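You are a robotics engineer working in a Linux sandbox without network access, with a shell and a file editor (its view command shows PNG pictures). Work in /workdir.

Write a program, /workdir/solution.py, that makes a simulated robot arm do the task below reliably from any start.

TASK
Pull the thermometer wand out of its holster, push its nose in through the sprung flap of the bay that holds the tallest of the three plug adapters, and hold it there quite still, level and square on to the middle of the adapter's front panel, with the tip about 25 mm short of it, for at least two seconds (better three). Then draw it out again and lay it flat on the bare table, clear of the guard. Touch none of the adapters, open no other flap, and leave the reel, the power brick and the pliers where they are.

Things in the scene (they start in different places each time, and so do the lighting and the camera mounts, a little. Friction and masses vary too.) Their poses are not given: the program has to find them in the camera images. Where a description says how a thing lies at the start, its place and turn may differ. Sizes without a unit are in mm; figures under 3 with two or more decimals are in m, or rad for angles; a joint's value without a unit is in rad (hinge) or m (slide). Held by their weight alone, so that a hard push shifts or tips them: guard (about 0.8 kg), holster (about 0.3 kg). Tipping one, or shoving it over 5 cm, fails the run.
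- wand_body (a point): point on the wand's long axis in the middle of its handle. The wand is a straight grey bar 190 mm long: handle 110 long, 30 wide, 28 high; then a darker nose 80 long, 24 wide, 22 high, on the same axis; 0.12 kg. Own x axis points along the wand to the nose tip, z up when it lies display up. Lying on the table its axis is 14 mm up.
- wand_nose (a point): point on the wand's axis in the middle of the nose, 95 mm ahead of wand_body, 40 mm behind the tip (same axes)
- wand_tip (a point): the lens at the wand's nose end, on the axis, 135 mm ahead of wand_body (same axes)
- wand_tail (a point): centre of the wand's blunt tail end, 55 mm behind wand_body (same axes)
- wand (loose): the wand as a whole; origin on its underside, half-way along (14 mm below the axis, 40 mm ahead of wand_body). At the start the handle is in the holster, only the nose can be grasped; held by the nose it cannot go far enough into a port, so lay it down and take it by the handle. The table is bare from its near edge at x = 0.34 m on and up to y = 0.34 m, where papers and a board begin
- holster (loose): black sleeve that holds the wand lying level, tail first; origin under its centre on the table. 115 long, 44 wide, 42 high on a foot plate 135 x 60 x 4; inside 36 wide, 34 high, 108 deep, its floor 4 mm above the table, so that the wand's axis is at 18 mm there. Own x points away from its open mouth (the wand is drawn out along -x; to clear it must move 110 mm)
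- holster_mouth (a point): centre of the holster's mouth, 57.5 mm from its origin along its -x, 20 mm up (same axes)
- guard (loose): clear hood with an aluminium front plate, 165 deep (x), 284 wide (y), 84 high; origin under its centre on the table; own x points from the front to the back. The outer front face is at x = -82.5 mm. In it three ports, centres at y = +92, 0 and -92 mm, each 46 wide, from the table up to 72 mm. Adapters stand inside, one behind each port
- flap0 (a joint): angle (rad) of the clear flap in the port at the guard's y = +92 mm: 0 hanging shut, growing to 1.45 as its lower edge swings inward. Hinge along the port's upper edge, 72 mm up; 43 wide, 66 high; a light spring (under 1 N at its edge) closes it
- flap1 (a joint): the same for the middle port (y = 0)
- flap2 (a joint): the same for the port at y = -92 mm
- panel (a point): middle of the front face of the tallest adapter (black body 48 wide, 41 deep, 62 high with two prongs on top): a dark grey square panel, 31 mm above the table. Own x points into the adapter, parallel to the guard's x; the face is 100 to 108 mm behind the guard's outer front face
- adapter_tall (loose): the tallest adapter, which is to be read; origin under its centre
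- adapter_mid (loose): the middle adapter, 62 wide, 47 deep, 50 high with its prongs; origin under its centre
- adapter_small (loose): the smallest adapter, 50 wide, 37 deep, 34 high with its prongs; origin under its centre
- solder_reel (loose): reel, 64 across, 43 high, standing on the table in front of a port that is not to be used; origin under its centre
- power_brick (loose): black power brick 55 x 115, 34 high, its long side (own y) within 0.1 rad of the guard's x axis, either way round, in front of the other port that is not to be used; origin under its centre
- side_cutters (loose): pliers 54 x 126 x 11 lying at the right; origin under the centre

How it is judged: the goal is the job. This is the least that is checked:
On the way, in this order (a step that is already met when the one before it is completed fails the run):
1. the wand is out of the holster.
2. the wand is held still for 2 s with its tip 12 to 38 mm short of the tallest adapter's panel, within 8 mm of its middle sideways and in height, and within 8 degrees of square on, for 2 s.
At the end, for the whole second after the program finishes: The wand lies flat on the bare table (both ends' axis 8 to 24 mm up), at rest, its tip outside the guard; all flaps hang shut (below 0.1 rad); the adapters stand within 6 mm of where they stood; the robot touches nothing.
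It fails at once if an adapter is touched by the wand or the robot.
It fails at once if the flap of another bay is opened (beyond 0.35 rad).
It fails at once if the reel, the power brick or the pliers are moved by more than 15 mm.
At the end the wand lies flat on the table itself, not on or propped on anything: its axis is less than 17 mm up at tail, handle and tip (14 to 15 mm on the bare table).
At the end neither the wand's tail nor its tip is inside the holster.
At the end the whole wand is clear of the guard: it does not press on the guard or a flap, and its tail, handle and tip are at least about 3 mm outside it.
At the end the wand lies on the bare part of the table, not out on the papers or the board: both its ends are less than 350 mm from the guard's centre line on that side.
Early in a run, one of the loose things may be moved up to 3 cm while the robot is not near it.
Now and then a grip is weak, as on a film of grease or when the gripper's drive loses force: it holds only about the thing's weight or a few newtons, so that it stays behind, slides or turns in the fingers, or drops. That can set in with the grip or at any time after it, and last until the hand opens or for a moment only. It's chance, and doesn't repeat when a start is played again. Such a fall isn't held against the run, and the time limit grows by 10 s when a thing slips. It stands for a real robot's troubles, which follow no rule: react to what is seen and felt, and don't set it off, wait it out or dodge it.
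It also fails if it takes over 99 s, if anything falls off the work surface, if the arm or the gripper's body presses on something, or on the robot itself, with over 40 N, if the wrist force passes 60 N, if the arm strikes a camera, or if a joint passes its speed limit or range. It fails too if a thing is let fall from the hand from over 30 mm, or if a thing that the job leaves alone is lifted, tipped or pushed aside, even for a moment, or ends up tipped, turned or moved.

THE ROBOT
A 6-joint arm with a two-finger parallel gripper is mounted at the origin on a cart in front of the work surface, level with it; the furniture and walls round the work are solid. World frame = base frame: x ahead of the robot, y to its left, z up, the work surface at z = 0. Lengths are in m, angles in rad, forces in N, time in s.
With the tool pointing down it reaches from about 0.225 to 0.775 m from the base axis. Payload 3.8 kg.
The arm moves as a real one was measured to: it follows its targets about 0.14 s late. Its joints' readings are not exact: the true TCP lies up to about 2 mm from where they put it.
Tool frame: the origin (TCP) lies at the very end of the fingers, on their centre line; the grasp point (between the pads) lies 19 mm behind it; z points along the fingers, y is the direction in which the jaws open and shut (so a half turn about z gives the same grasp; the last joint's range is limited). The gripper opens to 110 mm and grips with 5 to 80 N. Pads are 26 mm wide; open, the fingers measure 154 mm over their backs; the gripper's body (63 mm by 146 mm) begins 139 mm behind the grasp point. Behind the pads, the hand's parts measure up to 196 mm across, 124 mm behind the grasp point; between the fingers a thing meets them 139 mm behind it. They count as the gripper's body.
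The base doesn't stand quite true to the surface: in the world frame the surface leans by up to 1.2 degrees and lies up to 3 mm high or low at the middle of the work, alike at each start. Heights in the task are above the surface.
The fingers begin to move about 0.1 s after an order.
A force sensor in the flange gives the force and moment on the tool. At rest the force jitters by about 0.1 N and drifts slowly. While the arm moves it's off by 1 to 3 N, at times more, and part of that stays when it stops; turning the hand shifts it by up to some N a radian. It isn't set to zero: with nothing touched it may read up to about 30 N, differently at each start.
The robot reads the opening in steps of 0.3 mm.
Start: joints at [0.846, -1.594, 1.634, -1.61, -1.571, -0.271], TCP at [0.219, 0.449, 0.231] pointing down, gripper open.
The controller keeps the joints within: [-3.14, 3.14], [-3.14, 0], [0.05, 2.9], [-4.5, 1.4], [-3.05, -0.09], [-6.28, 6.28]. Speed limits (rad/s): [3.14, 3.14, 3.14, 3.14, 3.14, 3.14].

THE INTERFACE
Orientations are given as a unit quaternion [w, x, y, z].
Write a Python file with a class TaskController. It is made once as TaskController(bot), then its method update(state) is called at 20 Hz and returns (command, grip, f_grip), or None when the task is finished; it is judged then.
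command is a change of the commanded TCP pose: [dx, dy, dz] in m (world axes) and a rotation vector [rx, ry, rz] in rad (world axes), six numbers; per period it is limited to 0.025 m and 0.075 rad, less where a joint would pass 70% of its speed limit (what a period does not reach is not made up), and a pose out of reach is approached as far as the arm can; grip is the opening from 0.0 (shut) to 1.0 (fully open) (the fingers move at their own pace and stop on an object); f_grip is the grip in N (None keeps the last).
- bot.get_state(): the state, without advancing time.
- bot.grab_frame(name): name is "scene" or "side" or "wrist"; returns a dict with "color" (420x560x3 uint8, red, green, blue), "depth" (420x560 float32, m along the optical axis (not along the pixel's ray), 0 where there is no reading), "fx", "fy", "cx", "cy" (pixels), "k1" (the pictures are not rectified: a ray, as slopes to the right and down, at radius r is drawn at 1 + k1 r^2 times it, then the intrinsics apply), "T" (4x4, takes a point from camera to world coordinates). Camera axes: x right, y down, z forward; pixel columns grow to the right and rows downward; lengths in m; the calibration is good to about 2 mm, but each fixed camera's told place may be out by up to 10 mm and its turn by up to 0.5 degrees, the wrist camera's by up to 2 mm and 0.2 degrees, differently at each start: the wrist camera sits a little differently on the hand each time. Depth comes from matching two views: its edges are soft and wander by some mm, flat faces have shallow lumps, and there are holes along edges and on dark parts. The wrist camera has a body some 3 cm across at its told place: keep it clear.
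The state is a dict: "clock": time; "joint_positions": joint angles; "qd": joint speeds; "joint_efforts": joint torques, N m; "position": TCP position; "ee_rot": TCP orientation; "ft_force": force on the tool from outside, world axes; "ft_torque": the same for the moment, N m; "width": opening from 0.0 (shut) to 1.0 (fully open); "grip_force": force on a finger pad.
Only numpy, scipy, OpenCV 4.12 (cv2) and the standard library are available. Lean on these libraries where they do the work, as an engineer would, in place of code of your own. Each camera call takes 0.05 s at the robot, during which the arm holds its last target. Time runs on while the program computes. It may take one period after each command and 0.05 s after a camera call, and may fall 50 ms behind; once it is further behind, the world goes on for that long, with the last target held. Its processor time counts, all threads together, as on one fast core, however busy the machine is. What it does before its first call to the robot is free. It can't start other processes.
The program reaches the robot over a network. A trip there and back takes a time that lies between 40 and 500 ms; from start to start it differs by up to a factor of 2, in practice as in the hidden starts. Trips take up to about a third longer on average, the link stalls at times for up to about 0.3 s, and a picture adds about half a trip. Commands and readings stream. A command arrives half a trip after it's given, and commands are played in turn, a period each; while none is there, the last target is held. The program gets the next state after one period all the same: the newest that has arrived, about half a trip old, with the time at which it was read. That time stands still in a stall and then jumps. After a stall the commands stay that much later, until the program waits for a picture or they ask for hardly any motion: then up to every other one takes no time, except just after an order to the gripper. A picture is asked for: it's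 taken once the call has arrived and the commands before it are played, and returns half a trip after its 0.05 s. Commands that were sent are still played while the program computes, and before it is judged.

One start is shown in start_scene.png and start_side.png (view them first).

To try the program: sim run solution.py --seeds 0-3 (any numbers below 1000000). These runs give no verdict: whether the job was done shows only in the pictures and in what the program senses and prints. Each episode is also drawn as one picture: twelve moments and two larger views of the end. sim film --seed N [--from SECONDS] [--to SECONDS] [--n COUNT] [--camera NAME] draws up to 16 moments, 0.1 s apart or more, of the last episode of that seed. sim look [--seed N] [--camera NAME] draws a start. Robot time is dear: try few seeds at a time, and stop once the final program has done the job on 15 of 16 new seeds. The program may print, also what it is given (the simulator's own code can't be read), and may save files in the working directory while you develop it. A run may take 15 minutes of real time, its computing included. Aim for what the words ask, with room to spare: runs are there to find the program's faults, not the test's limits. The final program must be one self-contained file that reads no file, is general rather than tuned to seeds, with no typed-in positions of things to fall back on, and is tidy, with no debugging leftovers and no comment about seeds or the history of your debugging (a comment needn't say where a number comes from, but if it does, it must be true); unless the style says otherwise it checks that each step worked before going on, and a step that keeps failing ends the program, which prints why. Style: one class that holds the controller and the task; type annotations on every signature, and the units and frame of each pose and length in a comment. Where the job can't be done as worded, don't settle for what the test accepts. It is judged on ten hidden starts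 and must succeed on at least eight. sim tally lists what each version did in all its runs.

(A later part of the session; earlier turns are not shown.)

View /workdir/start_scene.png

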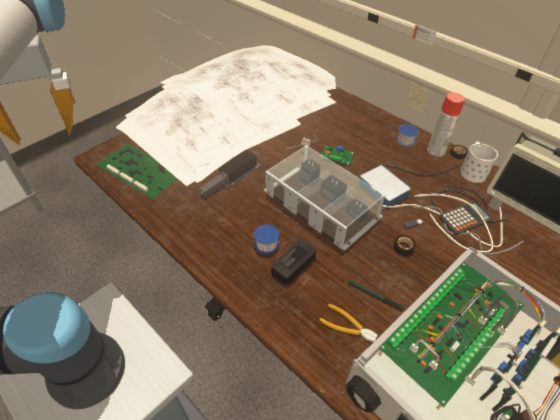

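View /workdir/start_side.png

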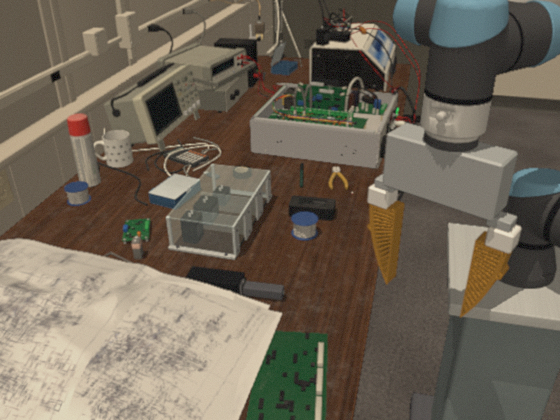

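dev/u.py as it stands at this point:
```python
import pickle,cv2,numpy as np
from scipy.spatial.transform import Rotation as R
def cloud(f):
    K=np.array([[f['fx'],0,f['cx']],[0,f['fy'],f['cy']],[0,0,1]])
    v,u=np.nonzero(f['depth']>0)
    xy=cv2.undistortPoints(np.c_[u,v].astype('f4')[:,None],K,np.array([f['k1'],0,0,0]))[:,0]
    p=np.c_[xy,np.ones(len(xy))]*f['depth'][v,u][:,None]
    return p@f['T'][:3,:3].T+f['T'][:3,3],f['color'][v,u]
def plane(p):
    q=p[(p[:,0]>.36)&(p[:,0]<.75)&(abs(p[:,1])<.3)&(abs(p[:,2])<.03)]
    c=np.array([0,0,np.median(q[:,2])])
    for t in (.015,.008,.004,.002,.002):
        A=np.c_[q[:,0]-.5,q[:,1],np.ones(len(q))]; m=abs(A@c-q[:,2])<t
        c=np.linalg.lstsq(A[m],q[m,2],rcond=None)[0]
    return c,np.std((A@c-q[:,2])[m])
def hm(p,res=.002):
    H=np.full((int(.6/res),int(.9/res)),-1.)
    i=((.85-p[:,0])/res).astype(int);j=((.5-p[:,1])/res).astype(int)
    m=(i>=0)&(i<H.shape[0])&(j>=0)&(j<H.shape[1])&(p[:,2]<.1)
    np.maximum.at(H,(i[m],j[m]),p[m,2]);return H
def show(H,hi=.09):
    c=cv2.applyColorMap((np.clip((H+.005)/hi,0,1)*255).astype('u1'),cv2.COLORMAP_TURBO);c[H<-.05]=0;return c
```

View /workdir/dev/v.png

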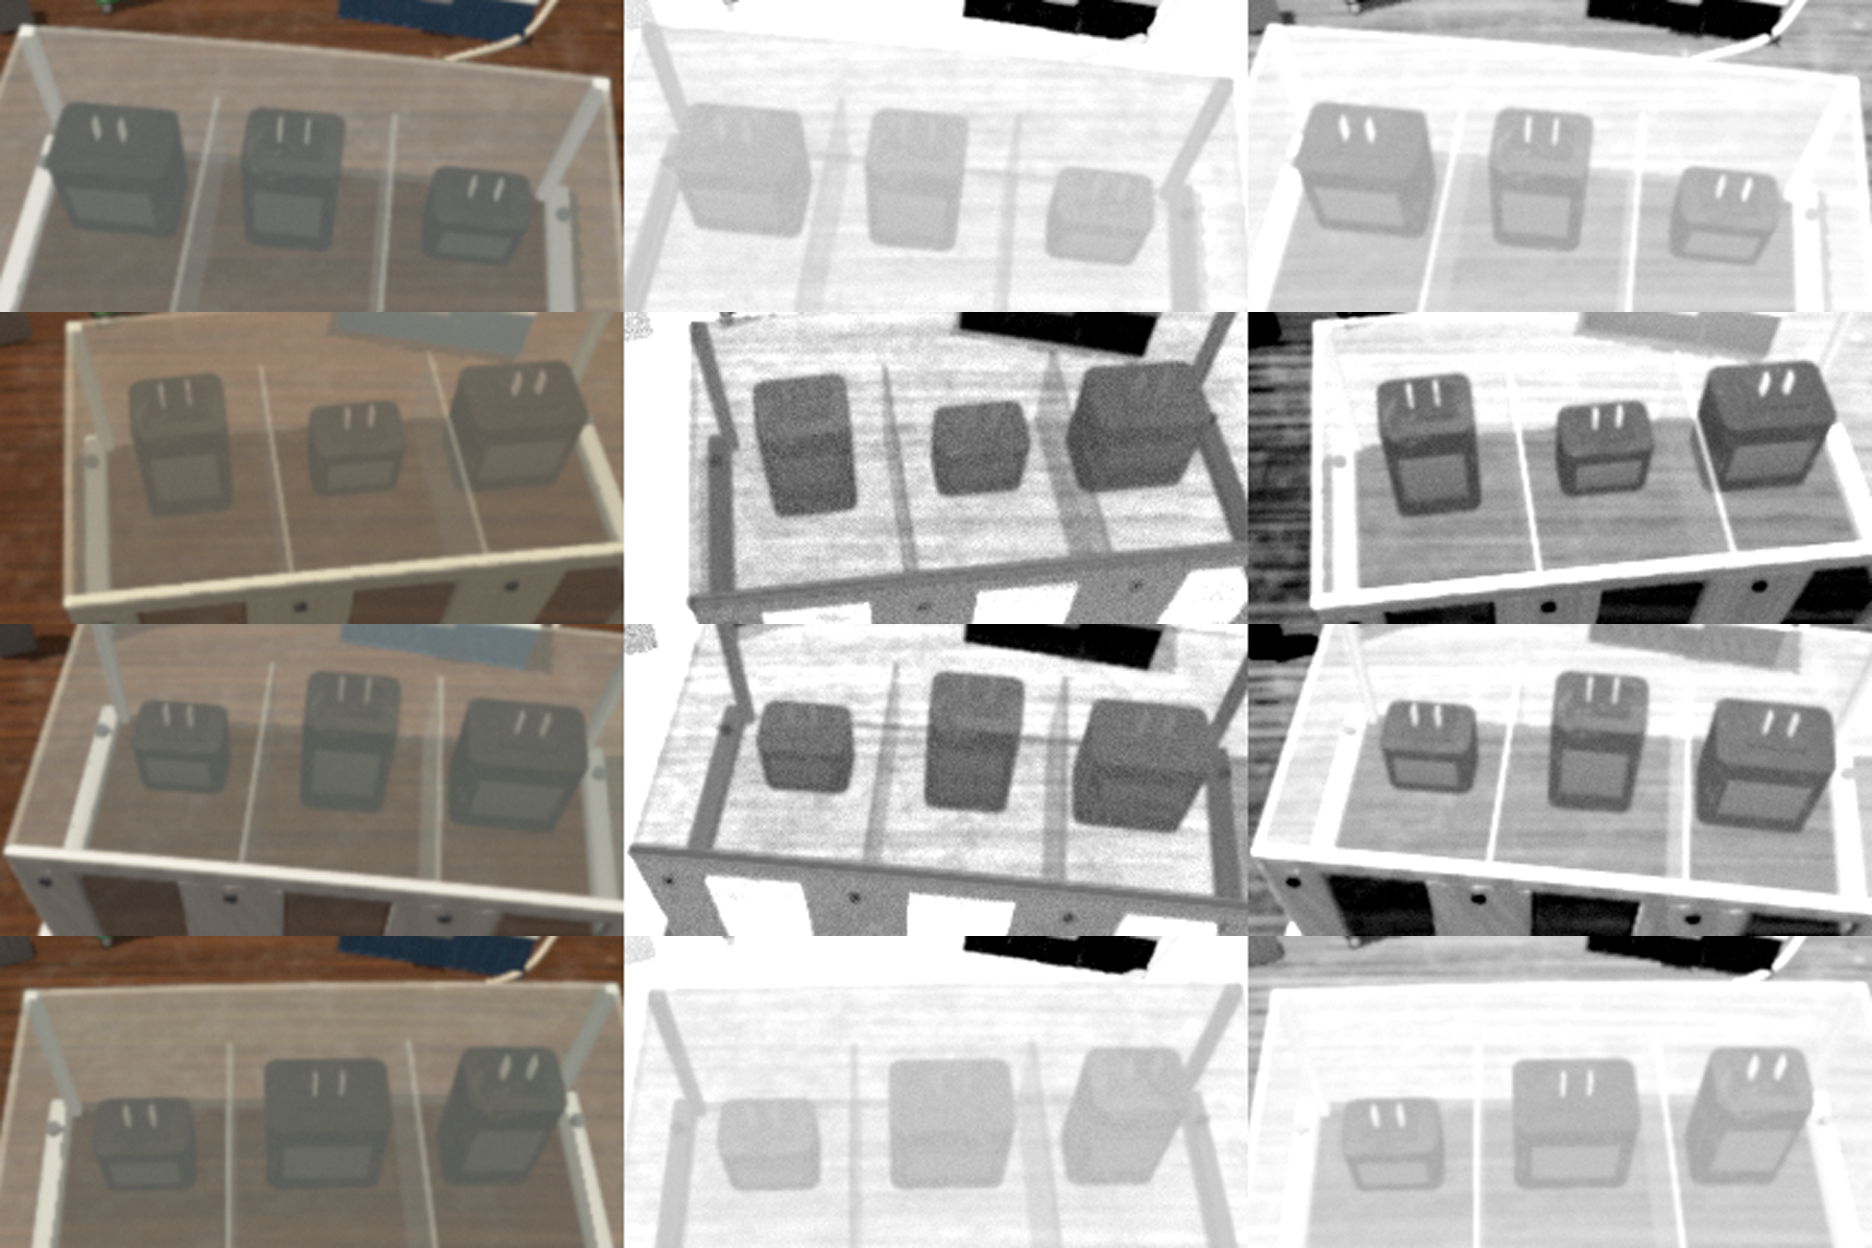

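```bash
cd /workdir; cat > solution.py <<'E'
"""Read the tallest plug adapter with the thermometer wand, then lay the wand down.

The program loops: find the wand with the wrist camera, and do what its place calls for (draw it
out of the holster, take the reading, pull it out of a port, lay it down). A step that goes wrong
sets the wand down and lets go, and the loop takes it up again from what is seen.

Lengths are in m, angles in rad, forces in N and times in s. The frames:
  world  the robot's base frame.
  table  the world frame tipped and raised so that the work surface is z = 0.
  hand   origin at the TCP, x towards the wrist camera's side, z up along the fingers.
  wand   origin at wand_body, x towards the tip, z up.
A "pose" is [x, y, z, yaw, pitch] in the table frame; positive pitch dips the x axis.
A "box" is [x, y, yaw] in the table frame: the middle of a rectangle and the way its length runs.
"""
from collections.abc import Generator
from itertools import permutations, product
from typing import Any

import cv2
import numpy as np
from scipy import ndimage
from scipy.optimize import least_squares
from scipy.spatial.transform import Rotation

Array = np.ndarray
Command = tuple[Array, float, float]
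Steps = Generator[Command, None, Any]

# The wand (m; places along it are x in the wand frame).
TAIL, SHOULDER, TIP = -0.055, 0.055, 0.135
HANDLE_WIDTH, NOSE_WIDTH = 0.030, 0.024
HANDLE_TOP, NOSE_TOP = 0.014, 0.011         # above the axis
LYING_Z, HOLSTERED_Z = 0.014, 0.018         # the axis above the table
HANDLE_GRASPS = (0.022, 0.010, 0.0, -0.012, -0.024, -0.036)    # best first: nearest the balance
NOSE_GRASP = 0.080

# The other things (m; sizes are x, y, z in each thing's own frame).
HOLSTER = (0.115, 0.044, 0.042)
GUARD = (0.165, 0.284, 0.084)
ADAPTERS = ((0.041, 0.048, 0.062), (0.047, 0.062, 0.050), (0.037, 0.050, 0.034))   # tallest first
PORTS = (0.092, 0.0, -0.092)                # y in the guard's frame
PANEL_DEPTH, PANEL_Z = 0.104, 0.031         # behind the guard's front face; above the table
BARE_X, BARE_Y = 0.34, 0.34                 # table frame: bare beyond this x and short of this y

# The job (m, s).
READ_GAP, HOLD_TIME = 0.025, 3.5            # tip to panel, and for how long
STANDOFF = 0.025                            # tip to the guard's front face before going in
PORT_PLAY = 0.006                           # furthest the nose goes off the middle of the port
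MAX_FAILURES, LAST_START = 6, 90.0          # when to give up

# The robot (m, rad, N, s).
PERIOD = 0.05
OPEN, AJAR = 0.110, 0.018                   # full opening; opening beyond the wand's width
GRIP_FORCE, BUMP_FORCE = 50.0, 12.0
TCP_BELOW_AXIS = 0.008                      # how deep the wand sits in the fingers
FAST, CARRY, SLOW, TURN = 0.30, 0.18, 0.06, 1.3     # m/s, m/s, m/s, rad/s
YAW_RANGE = 5.0                             # hand yaw within which the last joint is in range
LOOK_Z = 0.125                              # TCP above the table: clears all that is near
SURVEY = ((0.38, -0.02, 0.24), (0.50, 0.19, 0.24), (0.55, -0.05, 0.24))    # TCP, table frame
HAND_TO_TOOL = np.diag([-1.0, 1.0, -1.0, 1.0])

# Height maps (m, table frame): rows run along x, columns along y.
CELL = 0.002
MAP_ORIGIN = np.array([0.26, -0.40])
MAP_SHAPE = (300, 400)


class TaskController:
    """Controller and task. Methods that take time are generators of one command a period."""

    def __init__(self, bot: Any) -> None:
        self.bot = bot
        self.state: dict[str, Any] = bot.get_state()
        self.table = np.eye(4)                          # table frame to world
        self.sent = self.measured_hand()                # commanded hand frame to world
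        self.pose = self.pose_of(self.sent)             # commanded hand pose
        self.opening = OPEN                             # commanded, m
        self.heights = np.full(MAP_SHAPE, np.nan, np.float32)   # m above the table, NaN if unseen
        self.rays: Array | None = None                  # per pixel, camera frame, z = 1
        self.holster: Array | None = None               # box
        self.guard: Array | None = None                 # box
        self.wand: Array | None = None                  # pose at which it was last known to be
        self.held: Array | None = None                  # the tip in the hand frame while held, m
        self.reading_done = False
        self.steps = self.run()

    def update(self, state: dict[str, Any]) -> Command | None:
        self.state = state
        return next(self.steps, None)

    def report(self, text: str) -> None:
        print(f"{self.state['clock']:5.1f} s  {text}")

    # ------------------------------------------------------------------ the task

    def run(self) -> Steps:
        """Do the next step that is due until the job is done or has failed too often."""
        failures = 0
        while failures < MAX_FAILURES and self.state["clock"] < LAST_START + 10.0 * (failures > 0):
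            try:
                if (yield from self.next_step()):
                    self.report("done: the reading is taken and the wand lies on the bare table")
                    return
            except RuntimeError as error:
                failures += 1
                self.report(f"step failed: {error}")
                yield from self.put_down()
        self.report("giving up: " + ("steps keep failing" if failures >= MAX_FAILURES
                                     else "out of time"))

    def next_step(self) -> Steps:
        """Find the wand and do what its place calls for. Returns whether the job is done."""
        place = yield from self.locate_wand()
        if place == "holster":
            yield from self.draw_from_holster()
        elif place == "port":
            yield from self.draw_from_port()
        elif not self.reading_done:
            yield from self.take_reading()
        elif self.lies_well():
            return True
        else:
            yield from self.grasp_handle()
            yield from self.lay_down()
        return False

    def draw_from_holster(self) -> Steps:
        """Pull the wand out by its nose and lay it where its handle can be grasped."""
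        inside = HOLSTER[0] / 2 - np.linalg.norm(self.along(self.wand, TAIL)[:2] - self.holster[:2])
        yield from self.grasp(NOSE_GRASP, NOSE_WIDTH)
        yield from self.shift([0.0, 0.0, 0.002], SLOW)
        yield from self.shift([0.020 + self.holstered_length(), 0.0, 0.0], 1.5 * SLOW)
        yield from self.check_hold()
        self.report("the wand is out of the holster")
        yield from self.lay_down()

    def holstered_length(self) -> float:
        """How far the wand's tail lies behind the holster's mouth, m."""
        centre = self.apply(np.linalg.inv(self.frame(self.wand)), np.r_[self.holster[:2], 0.0])
        return centre[0] + HOLSTER[0] / 2 - TAIL

    def draw_from_port(self) -> Steps:
        """Pull out a wand that was left lying with its nose in a port."""
        inside = self.in_box(self.guard, self.along(self.wand, TIP)[:2])[0] + GUARD[0] / 2
        yield from self.grasp_handle()
        yield from self.shift([0.0, 0.0, 0.003], SLOW)
        yield from self.shift([-inside - STANDOFF, 0.0, 0.0], SLOW)
        yield from self.check_hold()
        yield from self.lay_down()

    def take_reading(self) -> Steps:
        """Hold the wand in front of the tallest adapter's panel, draw it out and lay it down."""
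        target, stroke = yield from self.locate_panel()
        if (yield from self.locate_wand()) != "table":
            return
        yield from self.grasp_handle()
        outside = target.copy()
        outside[:3] = self.along(target, -stroke)
        yield from self.carry(outside)
        pitch = yield from self.check_hold()
        yield from self.move([self.hand_for(outside, pitch)], SLOW)
        try:
            yield from self.move([self.hand_for(target, pitch)], SLOW)
            yield from self.settle()
            self.report("holding the wand at the panel")
            yield from self.wait(HOLD_TIME)
        except RuntimeError:
            if self.has_wand():
                yield from self.move([self.hand_for(outside, pitch)], SLOW, watch=False)
            raise
        yield from self.move([self.hand_for(outside, pitch)], SLOW)
        # The hood hides the nose from the depth camera, so the reading counts only if the wand
        # comes out sitting in the fingers as it went in.
        yield from self.check_hold(tolerance=0.003)
        self.reading_done = True
        self.report("the reading is taken")
        yield from self.lay_down()

    # ------------------------------------------------------------------ handling the wand

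    def grasp(self, at: float, width: float) -> Steps:
        """Grasp the wand from above at x = `at` (wand frame), where it is `width` wide."""
        goal = self.wand.copy()
        goal[:3] = self.apply(self.frame(self.wand), np.array([at, 0.0, -TCP_BELOW_AXIS]))
        goal[3] = self.nearest_yaw(goal[3])
        self.opening = width + AJAR
        yield from self.move([goal + [0, 0, 0.060, 0, 0]], CARRY)
        yield from self.settle()
        yield from self.move([goal], SLOW)
        yield from self.settle()
        self.opening = 0.0
        for _ in range(round(1.5 / PERIOD)):
            yield from self.wait(PERIOD)
            if self.state["grip_force"] > 0.8 * GRIP_FORCE:
                break
        yield from self.wait(0.15)
        gap = self.state["width"] * OPEN
        if not width - 0.006 < gap < width + 0.004:
            raise RuntimeError(f"the fingers closed to {gap * 1000:.0f} mm, not on the wand")
        self.held = np.array([TIP - at, 0.0, TCP_BELOW_AXIS])
        self.heights = self.without_wand()

    def grasp_handle(self) -> Steps:
        """Grasp the handle as near the wand's balance as there is room for the fingers."""
        heights = np.nan_to_num(self.without_wand())
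        fingers = np.array(list(product(np.linspace(-0.016, 0.016, 9),
                                        (-0.032, -0.026, 0.026, 0.032), [-TCP_BELOW_AXIS])))
        blocked = []
        for at in HANDLE_GRASPS:
            points = self.apply(self.frame(self.wand), fingers + [at, 0.0, 0.0])
            blocked.append(np.sum(self.lookup(heights, points) > points[:, 2] + 0.005))
        yield from self.grasp(HANDLE_GRASPS[int(np.argmin(blocked))], HANDLE_WIDTH)

    def has_wand(self) -> bool:
        return self.held is not None and self.state["width"] * OPEN > NOSE_WIDTH - 0.008

    def check_hold(self, tolerance: float = 0.006) -> Steps:
        """See that the tip is within `tolerance` (m) of where it should be in the hand, and note
        where it is. Returns the wand's pitch in the hand frame."""
        points = yield from self.photograph()
        points = self.apply(np.linalg.inv(self.frame(self.pose)), points[~np.isnan(points[..., 0])])
        x, y, z = points[(np.abs(points[:, 1]) < 0.020) & (points[:, 0] > 0.022)
                         & (np.abs(points[:, 2] - self.held[2] - NOSE_TOP) < 0.009)].T
        middle = np.abs(y) < 0.006
        counts, edges = np.histogram(x[middle], np.arange(0.022, 0.250, CELL))
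        run = ndimage.median_filter(counts, 3) > 0.25 * counts.max()
        reach = edges[np.argmin(run | (edges[:-1] < 0.035))]
        top = middle & (x < reach - 0.005)
        if top.sum() < 100:
            raise RuntimeError("the wand is not to be seen in the fingers")
        axis_z = z - np.where(x > reach - TIP + SHOULDER, NOSE_TOP, HANDLE_TOP)
        slope, tip_z = np.polyfit(x[top] - reach, axis_z[top], 1)
        tip = np.array([reach, np.mean(y[(x > reach - 0.030) & (x < reach)]), tip_z])
        self.report(f"DBG hold {np.round(tip*1000,1)} was {np.round(self.held*1000,1)} slope {slope:.3f} F {self.state['grip_force']:.1f} w {self.state['width']*110:.1f}")
        moved = np.abs(tip - self.held)
        if moved[0] > tolerance + CELL or moved[2] > tolerance:
            raise RuntimeError(f"the wand's tip has slipped {moved.max() * 1000:.0f} mm in the hand")
        self.held = tip
        return -np.arctan(slope)

    def hand_for(self, wand: Array, pitch: float = 0.0) -> Array:
        """The hand pose that puts the held wand, pitched so in the hand, at the pose `wand`."""
        hand = np.array([0.0, 0.0, 0.0, self.nearest_yaw(wand[3]), wand[4] - pitch])
        hand[:3] = self.along(wand, TIP) - self.apply(self.frame(hand), self.held)
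        return hand

    def held_wand(self) -> Array:
        """The pose of the wand in the hand."""
        body = self.apply(self.frame(self.pose), self.held - [TIP, 0.0, 0.0])
        return np.r_[body, self.pose[3:]]

    def carry(self, wand: Array) -> Steps:
        """Carry the wand to the pose `wand`: low, and over as few things as can be."""
        start, goal = self.pose.copy(), self.hand_for(wand)
        heights = cv2.dilate(self.obstacles(), self.disc(0.046))
        ahead = self.held[0] + np.linspace(TAIL - TIP + 0.015, -0.015, 17)     # x, hand frame
        vias = [(start + goal) / 2]
        vias += [np.array([x, y, 0.0, start[3] + turned * (goal[3] - start[3]), 0.0])
                 for x, y, turned in product(np.arange(0.38, 0.56, 0.02),
                                             np.arange(-0.20, 0.26, 0.03), (0.0, 0.5, 1.0))]
        vias = np.array(vias)
        paths = np.concatenate([np.linspace(start, vias, 24), np.linspace(vias, goal, 24)])
        heading = np.stack([np.cos(paths[..., 3]), np.sin(paths[..., 3])], -1)
        under = self.lookup(heights, paths[..., None, :2] + ahead[:, None] * heading[..., None, :])
        travel = np.linalg.norm(np.diff(paths[..., [0, 1, 3]], axis=0) * [1, 1, 0.1], axis=2)
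        exposed = np.sum(travel * np.mean(under[1:] > 0.015, axis=2), axis=0)
        highest = under.max(axis=(0, 2))
        best = np.argmin(travel.sum(axis=0) + 5.0 * exposed + 5.0 * highest)
        clearance = 0.006 if highest[best] < 0.004 else highest[best] + 0.014
        level = max(clearance + LYING_Z - self.held[2], start[2], goal[2])
        route = np.array([start, vias[best], goal])
        route[:, 2], route[1:, 4] = level, 0.0
        yield from self.move(route[:1], 2 * SLOW)
        if clearance > 0.030:
            yield from self.check_hold()
        yield from self.move(route[1:], CARRY)
        yield from self.move([goal], 1.5 * SLOW)

    def lay_down(self) -> Steps:
        """Lay the held wand on the nearest free piece of bare table."""
        here = self.held_wand()
        spots = np.array(list(product(np.arange(-0.2, 0.2, 0.005), np.arange(-0.4, 0.4, 0.01),
                                      (0.0, -0.2, 0.2, -0.6, 0.6, -1.2, 1.2))))
        cost = np.linalg.norm(spots * [1.0, 1.0, 0.1], axis=1)
        spots += here[[0, 1, 3]]
        room = self.room(spots)
        best = np.argmin(cost + 20.0 * np.maximum(0.012 - room, 0.0) + (room < 0.003))
        if room[best] < 0.003:
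            raise RuntimeError("there is no free place for the wand")
        x, y, yaw = spots[best]
        yield from self.carry(np.array([x, y, LYING_Z + 0.004, yaw, 0.0]))
        yield from self.put_down()

    def put_down(self) -> Steps:
        """Lower the wand, if it is held, until it lies on something; let go and rise."""
        if self.held is not None:
            self.wand = self.held_wand()
        if self.has_wand():
            self.wand[2], self.wand[4] = LYING_Z, 0.0
            low = self.pose.copy()
            low[2], low[4] = max(LYING_Z - self.held[2], 0.004), 0.0
            try:
                yield from self.move([low], 0.7 * SLOW)
                yield from self.settle()
            except RuntimeError as error:
                self.report(f"letting go early: {error}")
        self.held = None
        if self.pose[2] < LOOK_Z - 0.001:
            self.opening = HANDLE_WIDTH + AJAR - 0.004
            yield from self.wait(0.45)
            yield from self.move([np.r_[self.pose[:2], LOOK_Z, self.pose[3], 0.0]], CARRY, watch=False)

    def room(self, spots: Array) -> Array:
        """Free space (m) round a wand lying at each of `spots` (rows x, y, yaw; table frame).
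        Until the reading is taken the nose may overhang, but the handle needs finger room."""
        free = ndimage.distance_transform_edt(self.obstacles() < 0.004) * CELL
        heading = np.stack([np.cos(spots[:, 2]), np.sin(spots[:, 2])], -1)
        at = np.linspace(TAIL + 0.012, TIP - 0.012, 12)
        half_width = np.full(len(at), HANDLE_WIDTH / 2)
        if not self.reading_done:
            half_width[np.abs(at - HANDLE_GRASPS[0]) < 0.015] += AJAR
        axis = spots[:, None, :2] + at[:, None] * heading[:, None]
        ends = spots[:, None, :2] + np.array([[TAIL], [TIP if self.reading_done else SHOULDER]]) \
            * heading[:, None]
        return np.minimum.reduce([np.min(self.lookup(free, axis) - half_width, axis=1),
                                  ends[..., 0].min(axis=1) - BARE_X,
                                  BARE_Y - 0.050 - ends[..., 1].max(axis=1)])

    def lies_well(self) -> bool:
        """Whether the wand lies flat on the bare table, clear of everything."""
        self.heights = self.without_wand()
        flat = all(self.along(self.wand, at)[2] < LYING_Z + 0.003 for at in (TAIL, TIP))
        return flat and self.room(self.wand[None, [0, 1, 3]])[0] > 0.0

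    # ------------------------------------------------------------------ finding things

    def locate_wand(self) -> Steps:
        """Hover over the wand and measure it. Returns "holster", "port" or "table"."""
        views = iter(SURVEY)
        for _ in range(len(SURVEY) + 4):
            if self.wand is None:
                view = next(views, None)
                if view is None:
                    break
                yield from self.look_from(np.r_[view, 0.0, 0.0])
                self.find_wand(self.heights)
                continue
            over = self.along(self.wand, HANDLE_GRASPS[0] + 0.025)
            seen = yield from self.look_from(np.r_[over[:2], LOOK_Z, self.wand[3], 0.0])
            place = self.find_wand(seen)
            self.report(f"DBG wand {place} {self.wand} holster {self.holster}")
            if place is not None:
                return place
        self.wand = None
        raise RuntimeError("the wand is not to be found")

    def find_wand(self, heights: Array) -> str | None:
        """Find the wand in a height map as a narrow ridge and note its pose. Returns where it
        lies, or None if too little of it is seen to tell."""
        holster = self.find_box(heights, HOLSTER)
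        self.holster = self.holster if holster is None else holster
        covers = [(name, box, size) for name, box, size in
                  (("holster", self.holster, HOLSTER), ("port", self.guard, GUARD)) if box is not None]
        filled = np.nan_to_num(heights)
        ridge = cv2.morphologyEx(filled, cv2.MORPH_TOPHAT, self.disc(0.038)) > 0.014
        cells = self.cell_centres()
        for _, box, size in covers:
            ridge &= (self.box_distance(box, size, cells) > 0.003) | (filled > size[2] + 0.012)
        labels, count = ndimage.label(ndimage.binary_opening(ridge, self.disc(0.014)))
        found = []
        for label in range(1, count + 1):
            points = cells[labels == label]
            centre = points.mean(axis=0)
            axis = np.linalg.eigh(np.cov(points.T))[1][:, 1]
            s = (points - centre) @ axis
            length = np.ptp(s) + CELL
            if not (0.060 < length < 0.205 and 0.017 < len(points) * CELL ** 2 / length < 0.034):
                continue
            # The handle is wider than the nose, so the centroid lies nearer the tail.
            if s.max() < -s.min():
                axis, s = -axis, -s
            place = "table" if length > 0.176 else None
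            tip = (s.max() + s.min() + TIP - TAIL) / 2
            for (name, box, size), sign in product(covers, (1.0, -1.0)):
                end = centre + sign * axis * np.max(sign * s)
                if length < 0.186 and self.box_distance(box, size, end + sign * axis * 0.012) < 0:
                    flip = -sign if name == "holster" else sign
                    axis, s, place = flip * axis, flip * s, name
                    tip = s.max() if name == "holster" else s.min() + TIP - TAIL
                    break
            top = filled[labels == label] - np.where(s > tip - TIP + SHOULDER, NOSE_TOP, HANDLE_TOP)
            core = ndimage.binary_erosion(labels == label, self.disc(0.010))[labels == label]
            slope, z = np.polyfit(s[core] - tip + TIP, top[core], 1)
            if place == "holster":
                axis = (centre - self.holster[:2]) / np.linalg.norm(centre - self.holster[:2])
                slope, z = 0.0, HOLSTERED_Z
            wand = np.r_[centre + (tip - TIP) * axis, z, np.arctan2(axis[1], axis[0]), -np.arctan(slope)]
            found.append((place is not None, length, place, wand))
        _, _, place, self.wand = max(found, key=lambda f: f[:2], default=(False, 0.0, None, None))
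        return place

    def find_box(self, heights: Array, size: tuple[float, float, float]) -> Array | None:
        """The box whose flat top has the given size (m), with its yaw within a quarter turn of 0."""
        level = ndimage.binary_closing(np.abs(heights - size[2]) < 0.005, self.disc(0.006))
        level = ndimage.binary_opening(level, self.disc(0.026)).astype(np.uint8)
        for contour in cv2.findContours(level, cv2.RETR_EXTERNAL, cv2.CHAIN_APPROX_NONE)[0]:
            outline = MAP_ORIGIN + (contour[:, 0, ::-1] + 0.5) * CELL
            centre, sides, angle = cv2.minAreaRect(outline.astype(np.float32))
            if np.abs(np.sort(sides) + CELL - np.sort(size[:2])).max() > 0.007 + 0.02 * size[1]:
                continue
            yaw = np.radians(angle) + np.pi / 2 * ((sides[0] > sides[1]) != (size[0] > size[1]))
            fit = least_squares(lambda p: self.box_distance(p[:3], size, outline) - p[3],
                                [*centre, (yaw + np.pi / 2) % np.pi - np.pi / 2, 0.0],
                                loss="cauchy", f_scale=CELL, x_scale=[1, 1, 10, 1])
            return fit.x[:3]
        return None

    def locate_panel(self) -> Steps:
        """Find the tallest adapter. Returns the wand's pose for the reading, and the length (m)
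        of the straight way to it from outside the port."""
        if self.guard is None:
            yield from self.look_from(np.r_[SURVEY[2], 0.0, 0.0])
        if self.guard is None:
            raise RuntimeError("the guard is not to be found")
        front = -GUARD[0] / 2
        yield from self.look_from(np.r_[self.from_guard(front - 0.170, 0.0), 0.20, self.guard[2], 0.0])
        bay = self.free_lane()
        seen = yield from self.look_from(
            np.r_[self.from_guard(front - 0.040, 0.6 * PORTS[bay]), LOOK_Z, self.guard[2], -0.5])
        if self.find_box(seen, GUARD) is None:
            self.guard = None
            raise RuntimeError("the guard is not where it was seen")
        fits = np.array([[self.fit_adapter(size, port) for port in PORTS] for size in ADAPTERS])
        order = max(permutations(range(3)), key=lambda bays: fits[range(3), bays, 2].sum())
        self.report(f"DBG guard {self.guard} bay {bay} order {order} fit {fits[0,bay]} scores {fits[...,2].round(2).tolist()}")
        if order[0] != bay:
            raise RuntimeError("the tallest adapter is not behind the port that is free")
        x, y, _ = fits[0, bay]
        self.report(f"the tallest adapter is in bay {bay}, {(y - PORTS[bay]) * 1000:.0f} mm off its "
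                    f"middle and {(x - front) * 1000:.0f} mm behind the front")
        # An adapter far off the port's middle is reached at a slight angle.
        off = y - PORTS[bay]
        skew = np.clip((off - np.clip(off, -PORT_PLAY, PORT_PLAY)) / (x - front), -0.08, 0.08)
        target = np.r_[self.from_guard(x, y), PANEL_Z, self.guard[2] + skew, 0.0]
        target[:3] = self.along(target, -READ_GAP - TIP)
        return target, x - front - READ_GAP + STANDOFF

    def free_lane(self) -> int:
        """The number of the port with nothing standing in front of it."""
        heights = np.nan_to_num(self.without_wand())
        x, y = np.meshgrid(-GUARD[0] / 2 - np.arange(0.02, 0.21, 0.004), np.arange(-0.02, 0.021, 0.004))
        return int(np.argmin([np.sum(self.lookup(heights, self.from_guard(x, y + port)) > 0.020)
                              for port in PORTS]))

    def fit_adapter(self, size: tuple[float, float, float], port: float) -> tuple[float, float, float]:
        """Match an adapter's outline in the last picture, in the bay at y = `port`: seen through
        the hood it is darker and less red than the wood. Returns x and y of the middle of its
        front face (m, guard frame) and the mean contrast across the outline."""
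        colour = np.log(self.picture["color"].astype(np.float32) + 8.0)
        shade = cv2.GaussianBlur(2.0 * colour[..., 0] - colour[..., 2], (0, 0), 0.8)
        face = np.array([PANEL_DEPTH - GUARD[0] / 2, port])
        corners = np.array(list(product((0.0, size[0]), (-size[1] / 2, size[1] / 2), (0.0, size[2]))))
        corners[:, :2] = self.from_guard(*(corners[:, :2] + face).T)
        hull = corners[cv2.convexHull(self.project(corners), returnPoints=False)[:, 0]]
        following = np.roll(hull, -1, axis=0)
        side = self.project(following) - self.project(hull)
        length = np.linalg.norm(side, axis=1)
        outward = 2.0 * side[:, ::-1] * [1, -1] / length[:, None]               # pixels
        shifts = np.array(list(product(np.arange(-0.012, 0.0121, 0.001), np.arange(-0.016, 0.0161, 0.001))))
        moves = np.c_[self.from_guard(*shifts.T) - self.guard[:2], np.zeros(len(shifts))]
        pixels = self.project(np.linspace(hull, following, 10)[1:-1] + moves[:, None, None])
        outer, inner = (ndimage.map_coordinates(shade, np.moveaxis(p, -1, 0)[::-1], order=1)
                        for p in (pixels + outward, pixels - outward))
        step = np.tanh((outer - inner) / 0.25)
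        contrast = np.average(step.mean(axis=1), axis=1, weights=length)
        weights = np.maximum(contrast - 0.97 * contrast.max(), 0.0) + 1e-12
        x, y = face + np.average(shifts, axis=0, weights=weights)
        return x, y, contrast.max()

    # ------------------------------------------------------------------ pictures and height maps

    def photograph(self) -> Steps:
        """Take a wrist picture at rest and refit the table frame to it. Returns a point for each
        pixel (m, table frame), NaN where there is no depth or at a depth edge."""
        yield from self.settle()
        self.picture = self.bot.grab_frame("wrist")
        return self.unproject()

    def unproject(self) -> Array:
        picture, depth = self.picture, self.picture["depth"]
        if self.rays is None:
            matrix = np.array([[picture["fx"], 0, picture["cx"]], [0, picture["fy"], picture["cy"]], [0, 0, 1]])
            pixels = np.indices(depth.shape, np.float32)[::-1].reshape(2, -1).T[:, None]
            slopes = cv2.undistortPoints(pixels.copy(), matrix, np.array([picture["k1"], 0, 0, 0]))
            self.rays = np.dstack([slopes.reshape(*depth.shape, 2), np.ones(depth.shape)])
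        depth = cv2.medianBlur(depth, 3)
        near = cv2.erode(np.where(depth > 0, depth, np.inf).astype(np.float32), None)
        depth = np.where((depth > 0) & (depth - near < 0.006), depth, np.nan)
        world = self.apply(picture["T"], self.rays * depth[..., None])
        self.fit_table(world[::3, ::3].reshape(-1, 3))
        return self.apply(np.linalg.inv(self.table), world)

    def fit_table(self, points: Array) -> None:
        """Fit the table frame to those of `points` (m, world frame) that lie on the surface."""
        x, y, z = points.T
        points = points[(x > BARE_X) & (np.abs(y) < BARE_Y - 0.050) & (np.abs(z) < 0.020)]
        if len(points) < 1000:
            return
        basis, z = np.c_[points[:, :2], np.ones(len(points))], points[:, 2]
        plane = np.array([0.0, 0.0, np.median(z)])
        for band in (0.008, 0.004, 0.002, 0.002):
            close = np.abs(basis @ plane - z) < band
            plane = np.linalg.lstsq(basis[close], z[close], rcond=None)[0]
        self.table[:3, :3] = Rotation.from_rotvec([plane[1], -plane[0], 0.0]).as_matrix()
        self.table[2, 3] = plane[2]
        self.pose = np.r_[self.apply(np.linalg.inv(self.table), self.sent[:3, 3]), self.pose[3:]]

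    def look_from(self, pose: Array) -> Steps:
        """Take a picture from a hand pose and enter it in the map. Returns its own height map."""
        self.opening = OPEN
        yield from self.move([np.r_[pose[:3], self.nearest_yaw(pose[3]), pose[4]]], FAST, watch=False)
        points = yield from self.photograph()
        return self.enter(points)

    def enter(self, points: Array) -> Array:
        hand = self.apply(np.linalg.inv(self.frame(self.pose)), points)
        fingers = cv2.dilate((hand[..., 2] > -0.010).astype(np.uint8), np.ones((11, 11), np.uint8))
        points = points[(fingers == 0) & (points[..., 2] < LOOK_Z)]
        cells = np.floor((points[:, :2] - MAP_ORIGIN) / CELL).astype(int)
        inside = np.all((cells >= 0) & (cells < MAP_SHAPE), axis=1)
        seen = np.full(MAP_SHAPE, -np.inf, np.float32)
        np.maximum.at(seen, tuple(cells[inside].T), np.maximum(points[inside, 2], 0.0).astype(np.float32))
        seen = np.where(np.isinf(seen), cv2.morphologyEx(seen, cv2.MORPH_CLOSE, np.ones((3, 3))), seen)
        seen[seen < 0] = np.nan
        self.heights = np.where(np.isnan(seen), self.heights, seen)
        guard = self.find_box(seen, GUARD)
        self.guard = self.guard if guard is None else guard
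        return seen

    def obstacles(self) -> Array:
        """The height map with each unseen cell as high as the nearest one that was seen."""
        nearest = ndimage.distance_transform_edt(np.isnan(self.heights), return_distances=False,
                                                 return_indices=True)
        return cv2.medianBlur(self.heights[tuple(nearest)], 3)

    def without_wand(self) -> Array:
        """The height map with the wand taken off it."""
        middle = np.r_[self.along(self.wand, (TAIL + TIP) / 2)[:2], self.wand[3]]
        covered = self.box_distance(middle, (TIP - TAIL, HANDLE_WIDTH), self.cell_centres()) < 0.009
        top = max(self.along(self.wand, at)[2] for at in (TAIL, TIP)) + HANDLE_TOP
        return np.where(covered & ~(self.heights > top + 0.005), np.float32(0.0), self.heights)

    def project(self, points: Array) -> Array:
        """Pixels (column, row) in the last picture of `points` (m, table frame)."""
        picture = self.picture
        points = self.apply(np.linalg.inv(picture["T"]) @ self.table, points)
        slopes = points[..., :2] / points[..., 2:]
        slopes *= 1.0 + picture["k1"] * np.sum(slopes ** 2, axis=-1, keepdims=True)
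        return (slopes * [picture["fx"], picture["fy"]] + [picture["cx"], picture["cy"]]).astype(np.float32)

    # ------------------------------------------------------------------ motion

    def command(self) -> Command:
        """The command that takes the hand to self.pose."""
        goal = self.table @ self.frame(self.pose)
        turn = Rotation.from_matrix(goal[:3, :3] @ self.sent[:3, :3].T).as_rotvec()
        change = np.r_[goal[:3, 3] - self.sent[:3, 3], turn]
        self.sent = goal
        return change, self.opening / OPEN, GRIP_FORCE

    def move(self, poses: list[Array] | Array, speed: float, watch: bool = True) -> Steps:
        """Move smoothly through hand poses at `speed` (m/s). If `watch`, stop on a bump or when
        the wand is lost."""
        poses = np.vstack([self.pose, *poses])
        legs = np.diff(poses, axis=0)
        durations = np.maximum(np.linalg.norm(legs[:, :3], axis=1) / speed,
                               np.linalg.norm(legs[:, 3:], axis=1) / TURN)
        times = np.r_[0.0, np.cumsum(durations + 1e-6)]
        ramp = 9 if speed > 2 * SLOW else 5                                     # periods
        ticks = np.arange(-(ramp // 2), np.ceil(times[-1] / PERIOD) + ramp // 2 + 1) * PERIOD
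        path = np.stack([np.interp(ticks, times, column) for column in poses.T], axis=1)
        unloaded = np.array(self.state["ft_force"])
        for self.pose in ndimage.uniform_filter1d(path, ramp, axis=0, mode="nearest")[1:]:
            yield self.command()
            force = np.linalg.norm(self.state["ft_force"] - unloaded)
            if watch and force > BUMP_FORCE:
                raise RuntimeError(f"the hand met {force:.0f} N")
            if watch and self.held is not None and not self.has_wand():
                raise RuntimeError("the wand has left the fingers")

    def shift(self, offset: list[float], speed: float) -> Steps:
        """Move straight by `offset` (m, hand frame) at `speed` (m/s)."""
        yield from self.move([np.r_[self.apply(self.frame(self.pose), np.array(offset)), self.pose[3:]]], speed)

    def wait(self, duration: float) -> Steps:
        for _ in range(round(duration / PERIOD)):
            yield self.command()

    def settle(self) -> Steps:
        """Wait until the arm rests at the commanded pose."""
        for _ in range(round(2.0 / PERIOD)):
            yield self.command()
            error = np.abs(self.measured_hand() - self.sent)
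            if error[:3, 3].max() < 0.0004 and error[:3, :3].max() < 0.002:
                return
        self.sent = self.measured_hand()
        pose = self.pose_of(np.linalg.inv(self.table) @ self.sent)
        self.pose = np.r_[pose[:3], self.nearest_yaw(pose[3]), pose[4]]
        raise RuntimeError("the arm did not get where it was sent")

    def measured_hand(self) -> Array:
        """The hand frame to the world (4x4, m), as the robot reads it."""
        tool = np.eye(4)
        tool[:3, :3] = Rotation.from_quat(np.roll(self.state["ee_rot"], -1)).as_matrix()
        tool[:3, 3] = self.state["position"]
        return tool @ HAND_TO_TOOL

    def nearest_yaw(self, yaw: float) -> float:
        """`yaw` give or take whole turns: within the wrist's range and nearest the hand's."""
        turns = yaw + 2 * np.pi * np.arange(-2, 3)
        return min(turns[np.abs(turns) < YAW_RANGE], key=lambda turn: abs(turn - self.pose[3]))

    # ------------------------------------------------------------------ geometry

    @staticmethod
    def frame(pose: Array) -> Array:
        """The 4x4 transform from the frame at `pose` to the table frame."""
        matrix = np.eye(4)
        matrix[:3, :3] = Rotation.from_euler("ZY", pose[3:]).as_matrix()
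        matrix[:3, 3] = pose[:3]
        return matrix

    @staticmethod
    def pose_of(matrix: Array) -> Array:
        return np.r_[matrix[:3, 3], Rotation.from_matrix(matrix[:3, :3]).as_euler("ZYX")[:2]]

    @staticmethod
    def apply(matrix: Array, points: Array) -> Array:
        return points @ matrix[:3, :3].T + matrix[:3, 3]

    def along(self, pose: Array, distance: float) -> Array:
        """The point (m, table frame) `distance` along the x axis of `pose`."""
        return self.apply(self.frame(pose), np.array([distance, 0.0, 0.0]))

    def from_guard(self, x: float | Array, y: float | Array) -> Array:
        """Table-frame x, y (m) of points given in the guard's frame."""
        cos, sin = np.cos(self.guard[2]), np.sin(self.guard[2])
        return self.guard[:2] + np.stack([cos * x - sin * y, sin * x + cos * y], axis=-1)

    @staticmethod
    def in_box(box: Array, points: Array) -> Array:
        """x, y (m) in the frame of `box` of points given in the table frame."""
        cos, sin = np.cos(box[2]), np.sin(box[2])
        return (points - box[:2]) @ np.array([[cos, -sin], [sin, cos]])

    def box_distance(self, box: Array, size: tuple[float, ...], points: Array) -> Array:
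        """How far (m) points (x, y; table frame) lie outside a box; negative inside."""
        return np.max(np.abs(self.in_box(box, points)) - np.array(size[:2]) / 2, axis=-1)

    @staticmethod
    def cell_centres() -> Array:
        """x, y (m, table frame) of each cell of a height map."""
        return MAP_ORIGIN + (np.moveaxis(np.indices(MAP_SHAPE), 0, -1) + 0.5) * CELL

    @staticmethod
    def lookup(grid: Array, points: Array) -> Array:
        """A map's values at `points` (m, table frame)."""
        cells = np.clip((points[..., :2] - MAP_ORIGIN) // CELL, 0, np.array(MAP_SHAPE) - 1).astype(int)
        return grid[cells[..., 0], cells[..., 1]]

    @staticmethod
    def disc(diameter: float) -> Array:
        """A round structuring element `diameter` (m) across on a height map."""
        size = round(diameter / CELL) | 1
        return cv2.getStructuringElement(cv2.MORPH_ELLIPSE, (size, size))
E
sed -i '/inside = HOLSTER\[0\] \/ 2 - np.linalg/d' solution.py
cat > dev/off.py <<'E'
import sys,time; sys.path.insert(0,'/workdir')
from u import *
from solution import *
np.set_printoptions(precision=4,suppress=True,linewidth=200)
class B:
    def __init__(s,st): s.st=st
    def get_state(s): return s.st
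def load(c,f,st):
    c.state=st; c.sent=c.measured_hand(); c.pose=c.pose_of(c.sent); c.picture=f; return c.unproject()
if __name__=='__main__':
  rows=[]
  for s in range(4):
    d=pickle.load(open(f'c{s}.pkl','rb')); c=TaskController(B(d['a_scene'][1])); row=[]
    for k in 'cbdfgh':
        t=time.process_time()
        seen=c.enter(load(c,*d[k+'_wrist'])); t1=time.process_time()
        pl=c.find_wand(seen)
        print(s,k,c.find_box(seen,GUARD),c.find_box(seen,HOLSTER),pl,c.wand,round(t1-t,2),round(time.process_time()-t1,2))
        if k in 'dfg' and c.guard is not None:
            t=time.process_time()
            fits=np.array([[c.fit_adapter(z,p) for p in PORTS] for z in ADAPTERS]); o=max(permutations(range(3)), key=lambda b: fits[range(3), b, 2].sum())
            print('     ',o,fits[...,2].round(2).tolist(),[(fits[i,o[i],:2]-[-.0825,PORTS[o[i]]]) for i in range(3)],round(time.process_time()-t,2))
        if k in 'gh': row.append(show(np.nan_to_num(seen,nan=-1)[::-1,::-1]))
    row+= [show(np.nan_to_num(c.heights,nan=-1)[::-1,::-1]),show(c.obstacles()[::-1,::-1],.02)]
    rows.append(np.hstack(row))
  cv2.imwrite('v.png',np.vstack(rows))
E
cd dev; python3 off.py
```

View /workdir/dev/v.png

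```text
0 c None None None [ 0.5708  0.0055  0.0702  1.487  -0.0291] 0.13 0.1
0 b None None None [ 0.573   0.0314  0.0697  1.5156 -0.0392] 0.08 0.1
0 d [ 0.6349 -0.0289 -0.1334] None None [ 0.4743  0.2482  0.0137 -0.0932 -0.0488] 0.08 0.11
      (1, 0, 2) [[0.58, 0.69, 0.57], [0.8, 0.54, 0.44], [0.39, 0.47, 0.66]] [array([0.1062, 0.003 ]), array([0.1044, 0.0033]), array([ 0.1096, -0.0025])] 0.1
0 f [ 0.6348 -0.0282 -0.1313] None None [ 0.5478  0.2418  0.012   2.1236 -0.0429] 0.08 0.1
      (1, 0, 2) [[0.5, 0.61, 0.41], [0.76, 0.38, 0.51], [0.42, 0.4, 0.65]] [array([0.1052, 0.0029]), array([0.104 , 0.0025]), array([ 0.109 , -0.0033])] 0.11
0 g [ 0.6334 -0.028  -0.1288] None None [0.5617 0.2811 0.0215 3.1085 0.2298] 0.07 0.08
      (1, 0, 2) [[0.48, 0.86, 0.4], [0.85, 0.6, 0.38], [0.46, 0.59, 0.78]] [array([0.1065, 0.0022]), array([0.1052, 0.0022]), array([ 0.1102, -0.0027])] 0.09
0 h None None None [ 0.4732  0.2494  0.0139 -0.098  -0.0509] 0.06 0.08
1 c None None None [ 0.6011  0.1549  0.0223 -2.9594  0.0947] 0.09 0.06
1 b None None None [ 0.5982  0.1569  0.0202 -2.9517  0.0566] 0.05 0.07
1 d [ 0.6766 -0.0699  0.1101] [0.6526 0.1621 0.1452] holster [ 0.6468  0.1612  0.018  -2.9937 -0.    ] 0.06 0.09
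      (0, 2, 1) [[0.71, 0.4, 0.66], [0.54, 0.35, 0.8], [0.43, 0.62, 0.37]] [array([ 0.1058, -0.001 ]), array([0.1028, 0.0012]), array([ 0.1098, -0.0026])] 0.08
1 f [ 0.6777 -0.0697  0.1075] [0.6527 0.1633 0.1461] None [ 0.5242  0.287   0.0121 -0.2236 -0.1381] 0.06 0.09
      (0, 2, 1) [[0.65, 0.34, 0.72], [0.39, 0.32, 0.66], [0.38, 0.59, 0.4]] [array([0.104, 0.   ]), array([0.102 , 0.0032]), array([ 0.108 , -0.0023])] 0.08
1 g [ 0.6767 -0.0701  0.113 ] [0.6506 0.1632 0.1326] holster [ 0.6612  0.1648  0.018  -2.9886 -0.    ] 0.05 0.08
      (0, 2, 1) [[0.84, 0.35, 0.46], [0.53, 0.36, 0.7], [0.57, 0.79, 0.45]] [array([ 0.1053, -0.0002]), array([0.1015, 0.0024]), array([ 0.1086, -0.0018])] 0.08
1 h None None holster [ 0.6437  0.1621  0.018  -2.9924 -0.    ] 0.06 0.1
2 c None None None [0.6173 0.2794 0.0354 2.8695 0.0741] 0.09 0.09
2 b None None None [ 0.5078  0.175   0.0139 -3.0001 -0.0461] 0.06 0.09
2 d [ 0.6779 -0.0593 -0.1183] [0.5729 0.1814 0.1093] None None 0.07 0.11
      (1, 2, 0) [[0.38, 0.75, 0.58], [0.46, 0.57, 0.8], [0.71, 0.47, 0.41]] [array([0.1046, 0.002 ]), array([0.103 , 0.0019]), array([0.108 , 0.0016])] 0.1
2 f [ 0.6783 -0.0584 -0.1134] None None [ 0.5506  0.2781  0.016  -0.1766 -0.138 ] 0.07 0.1
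      (1, 2, 0) [[0.35, 0.71, 0.6], [0.41, 0.51, 0.74], [0.69, 0.43, 0.39]] [array([0.104 , 0.0015]), array([0.1024, 0.001 ]), array([0.108 , 0.0016])] 0.1
2 g [ 0.6776 -0.0581 -0.1138] [0.5733 0.1828 0.1158] None [ 0.8485  0.2588  0.0436 -3.0931  0.0872] 0.07 0.11
      (1, 2, 0) [[0.41, 0.89, 0.48], [0.36, 0.59, 0.86], [0.84, 0.62, 0.47]] [array([0.1048, 0.0011]), array([0.1032, 0.0016]), array([0.1091, 0.001 ])] 0.1
2 h None [0.5701 0.182  0.1145] holster [ 0.563   0.1813  0.018  -3.0366 -0.    ] 0.07 0.1
3 c None None None [ 0.4308  0.2366  0.0132  0.1135 -0.0534] 0.1 0.08
3 b None None None [ 0.434   0.2404  0.0133  0.0577 -0.0605] 0.07 0.07
3 d [ 0.6336 -0.047   0.0171] None None [ 0.4483  0.2416  0.0139  0.0993 -0.0427] 0.06 0.1
      (2, 1, 0) [[0.42, 0.5, 0.65], [0.58, 0.67, 0.58], [0.59, 0.32, 0.45]] [array([ 0.1045, -0.0003]), array([ 0.1045, -0.0023]), array([ 0.1048, -0.0007])] 0.1
3 f [ 0.6338 -0.0469  0.0188] None None None 0.07 0.09
      (2, 1, 0) [[0.35, 0.44, 0.7], [0.36, 0.63, 0.5], [0.6, 0.35, 0.43]] [array([0.1037, 0.0009]), array([ 0.1032, -0.002 ]), array([ 0.105 , -0.0005])] 0.11
3 g [ 0.6313 -0.0469  0.0182] None None [ 0.8367  0.26    0.0433 -3.089   0.0816] 0.07 0.1
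      (2, 1, 0) [[0.41, 0.44, 0.75], [0.34, 0.79, 0.54], [0.75, 0.39, 0.47]] [array([0.106 , 0.0011]), array([ 0.1046, -0.0015]), array([ 0.1058, -0.0006])] 0.11
3 h None None None [ 0.5109  0.2467  0.0137 -3.0655 -0.0547] 0.06 0.08
```

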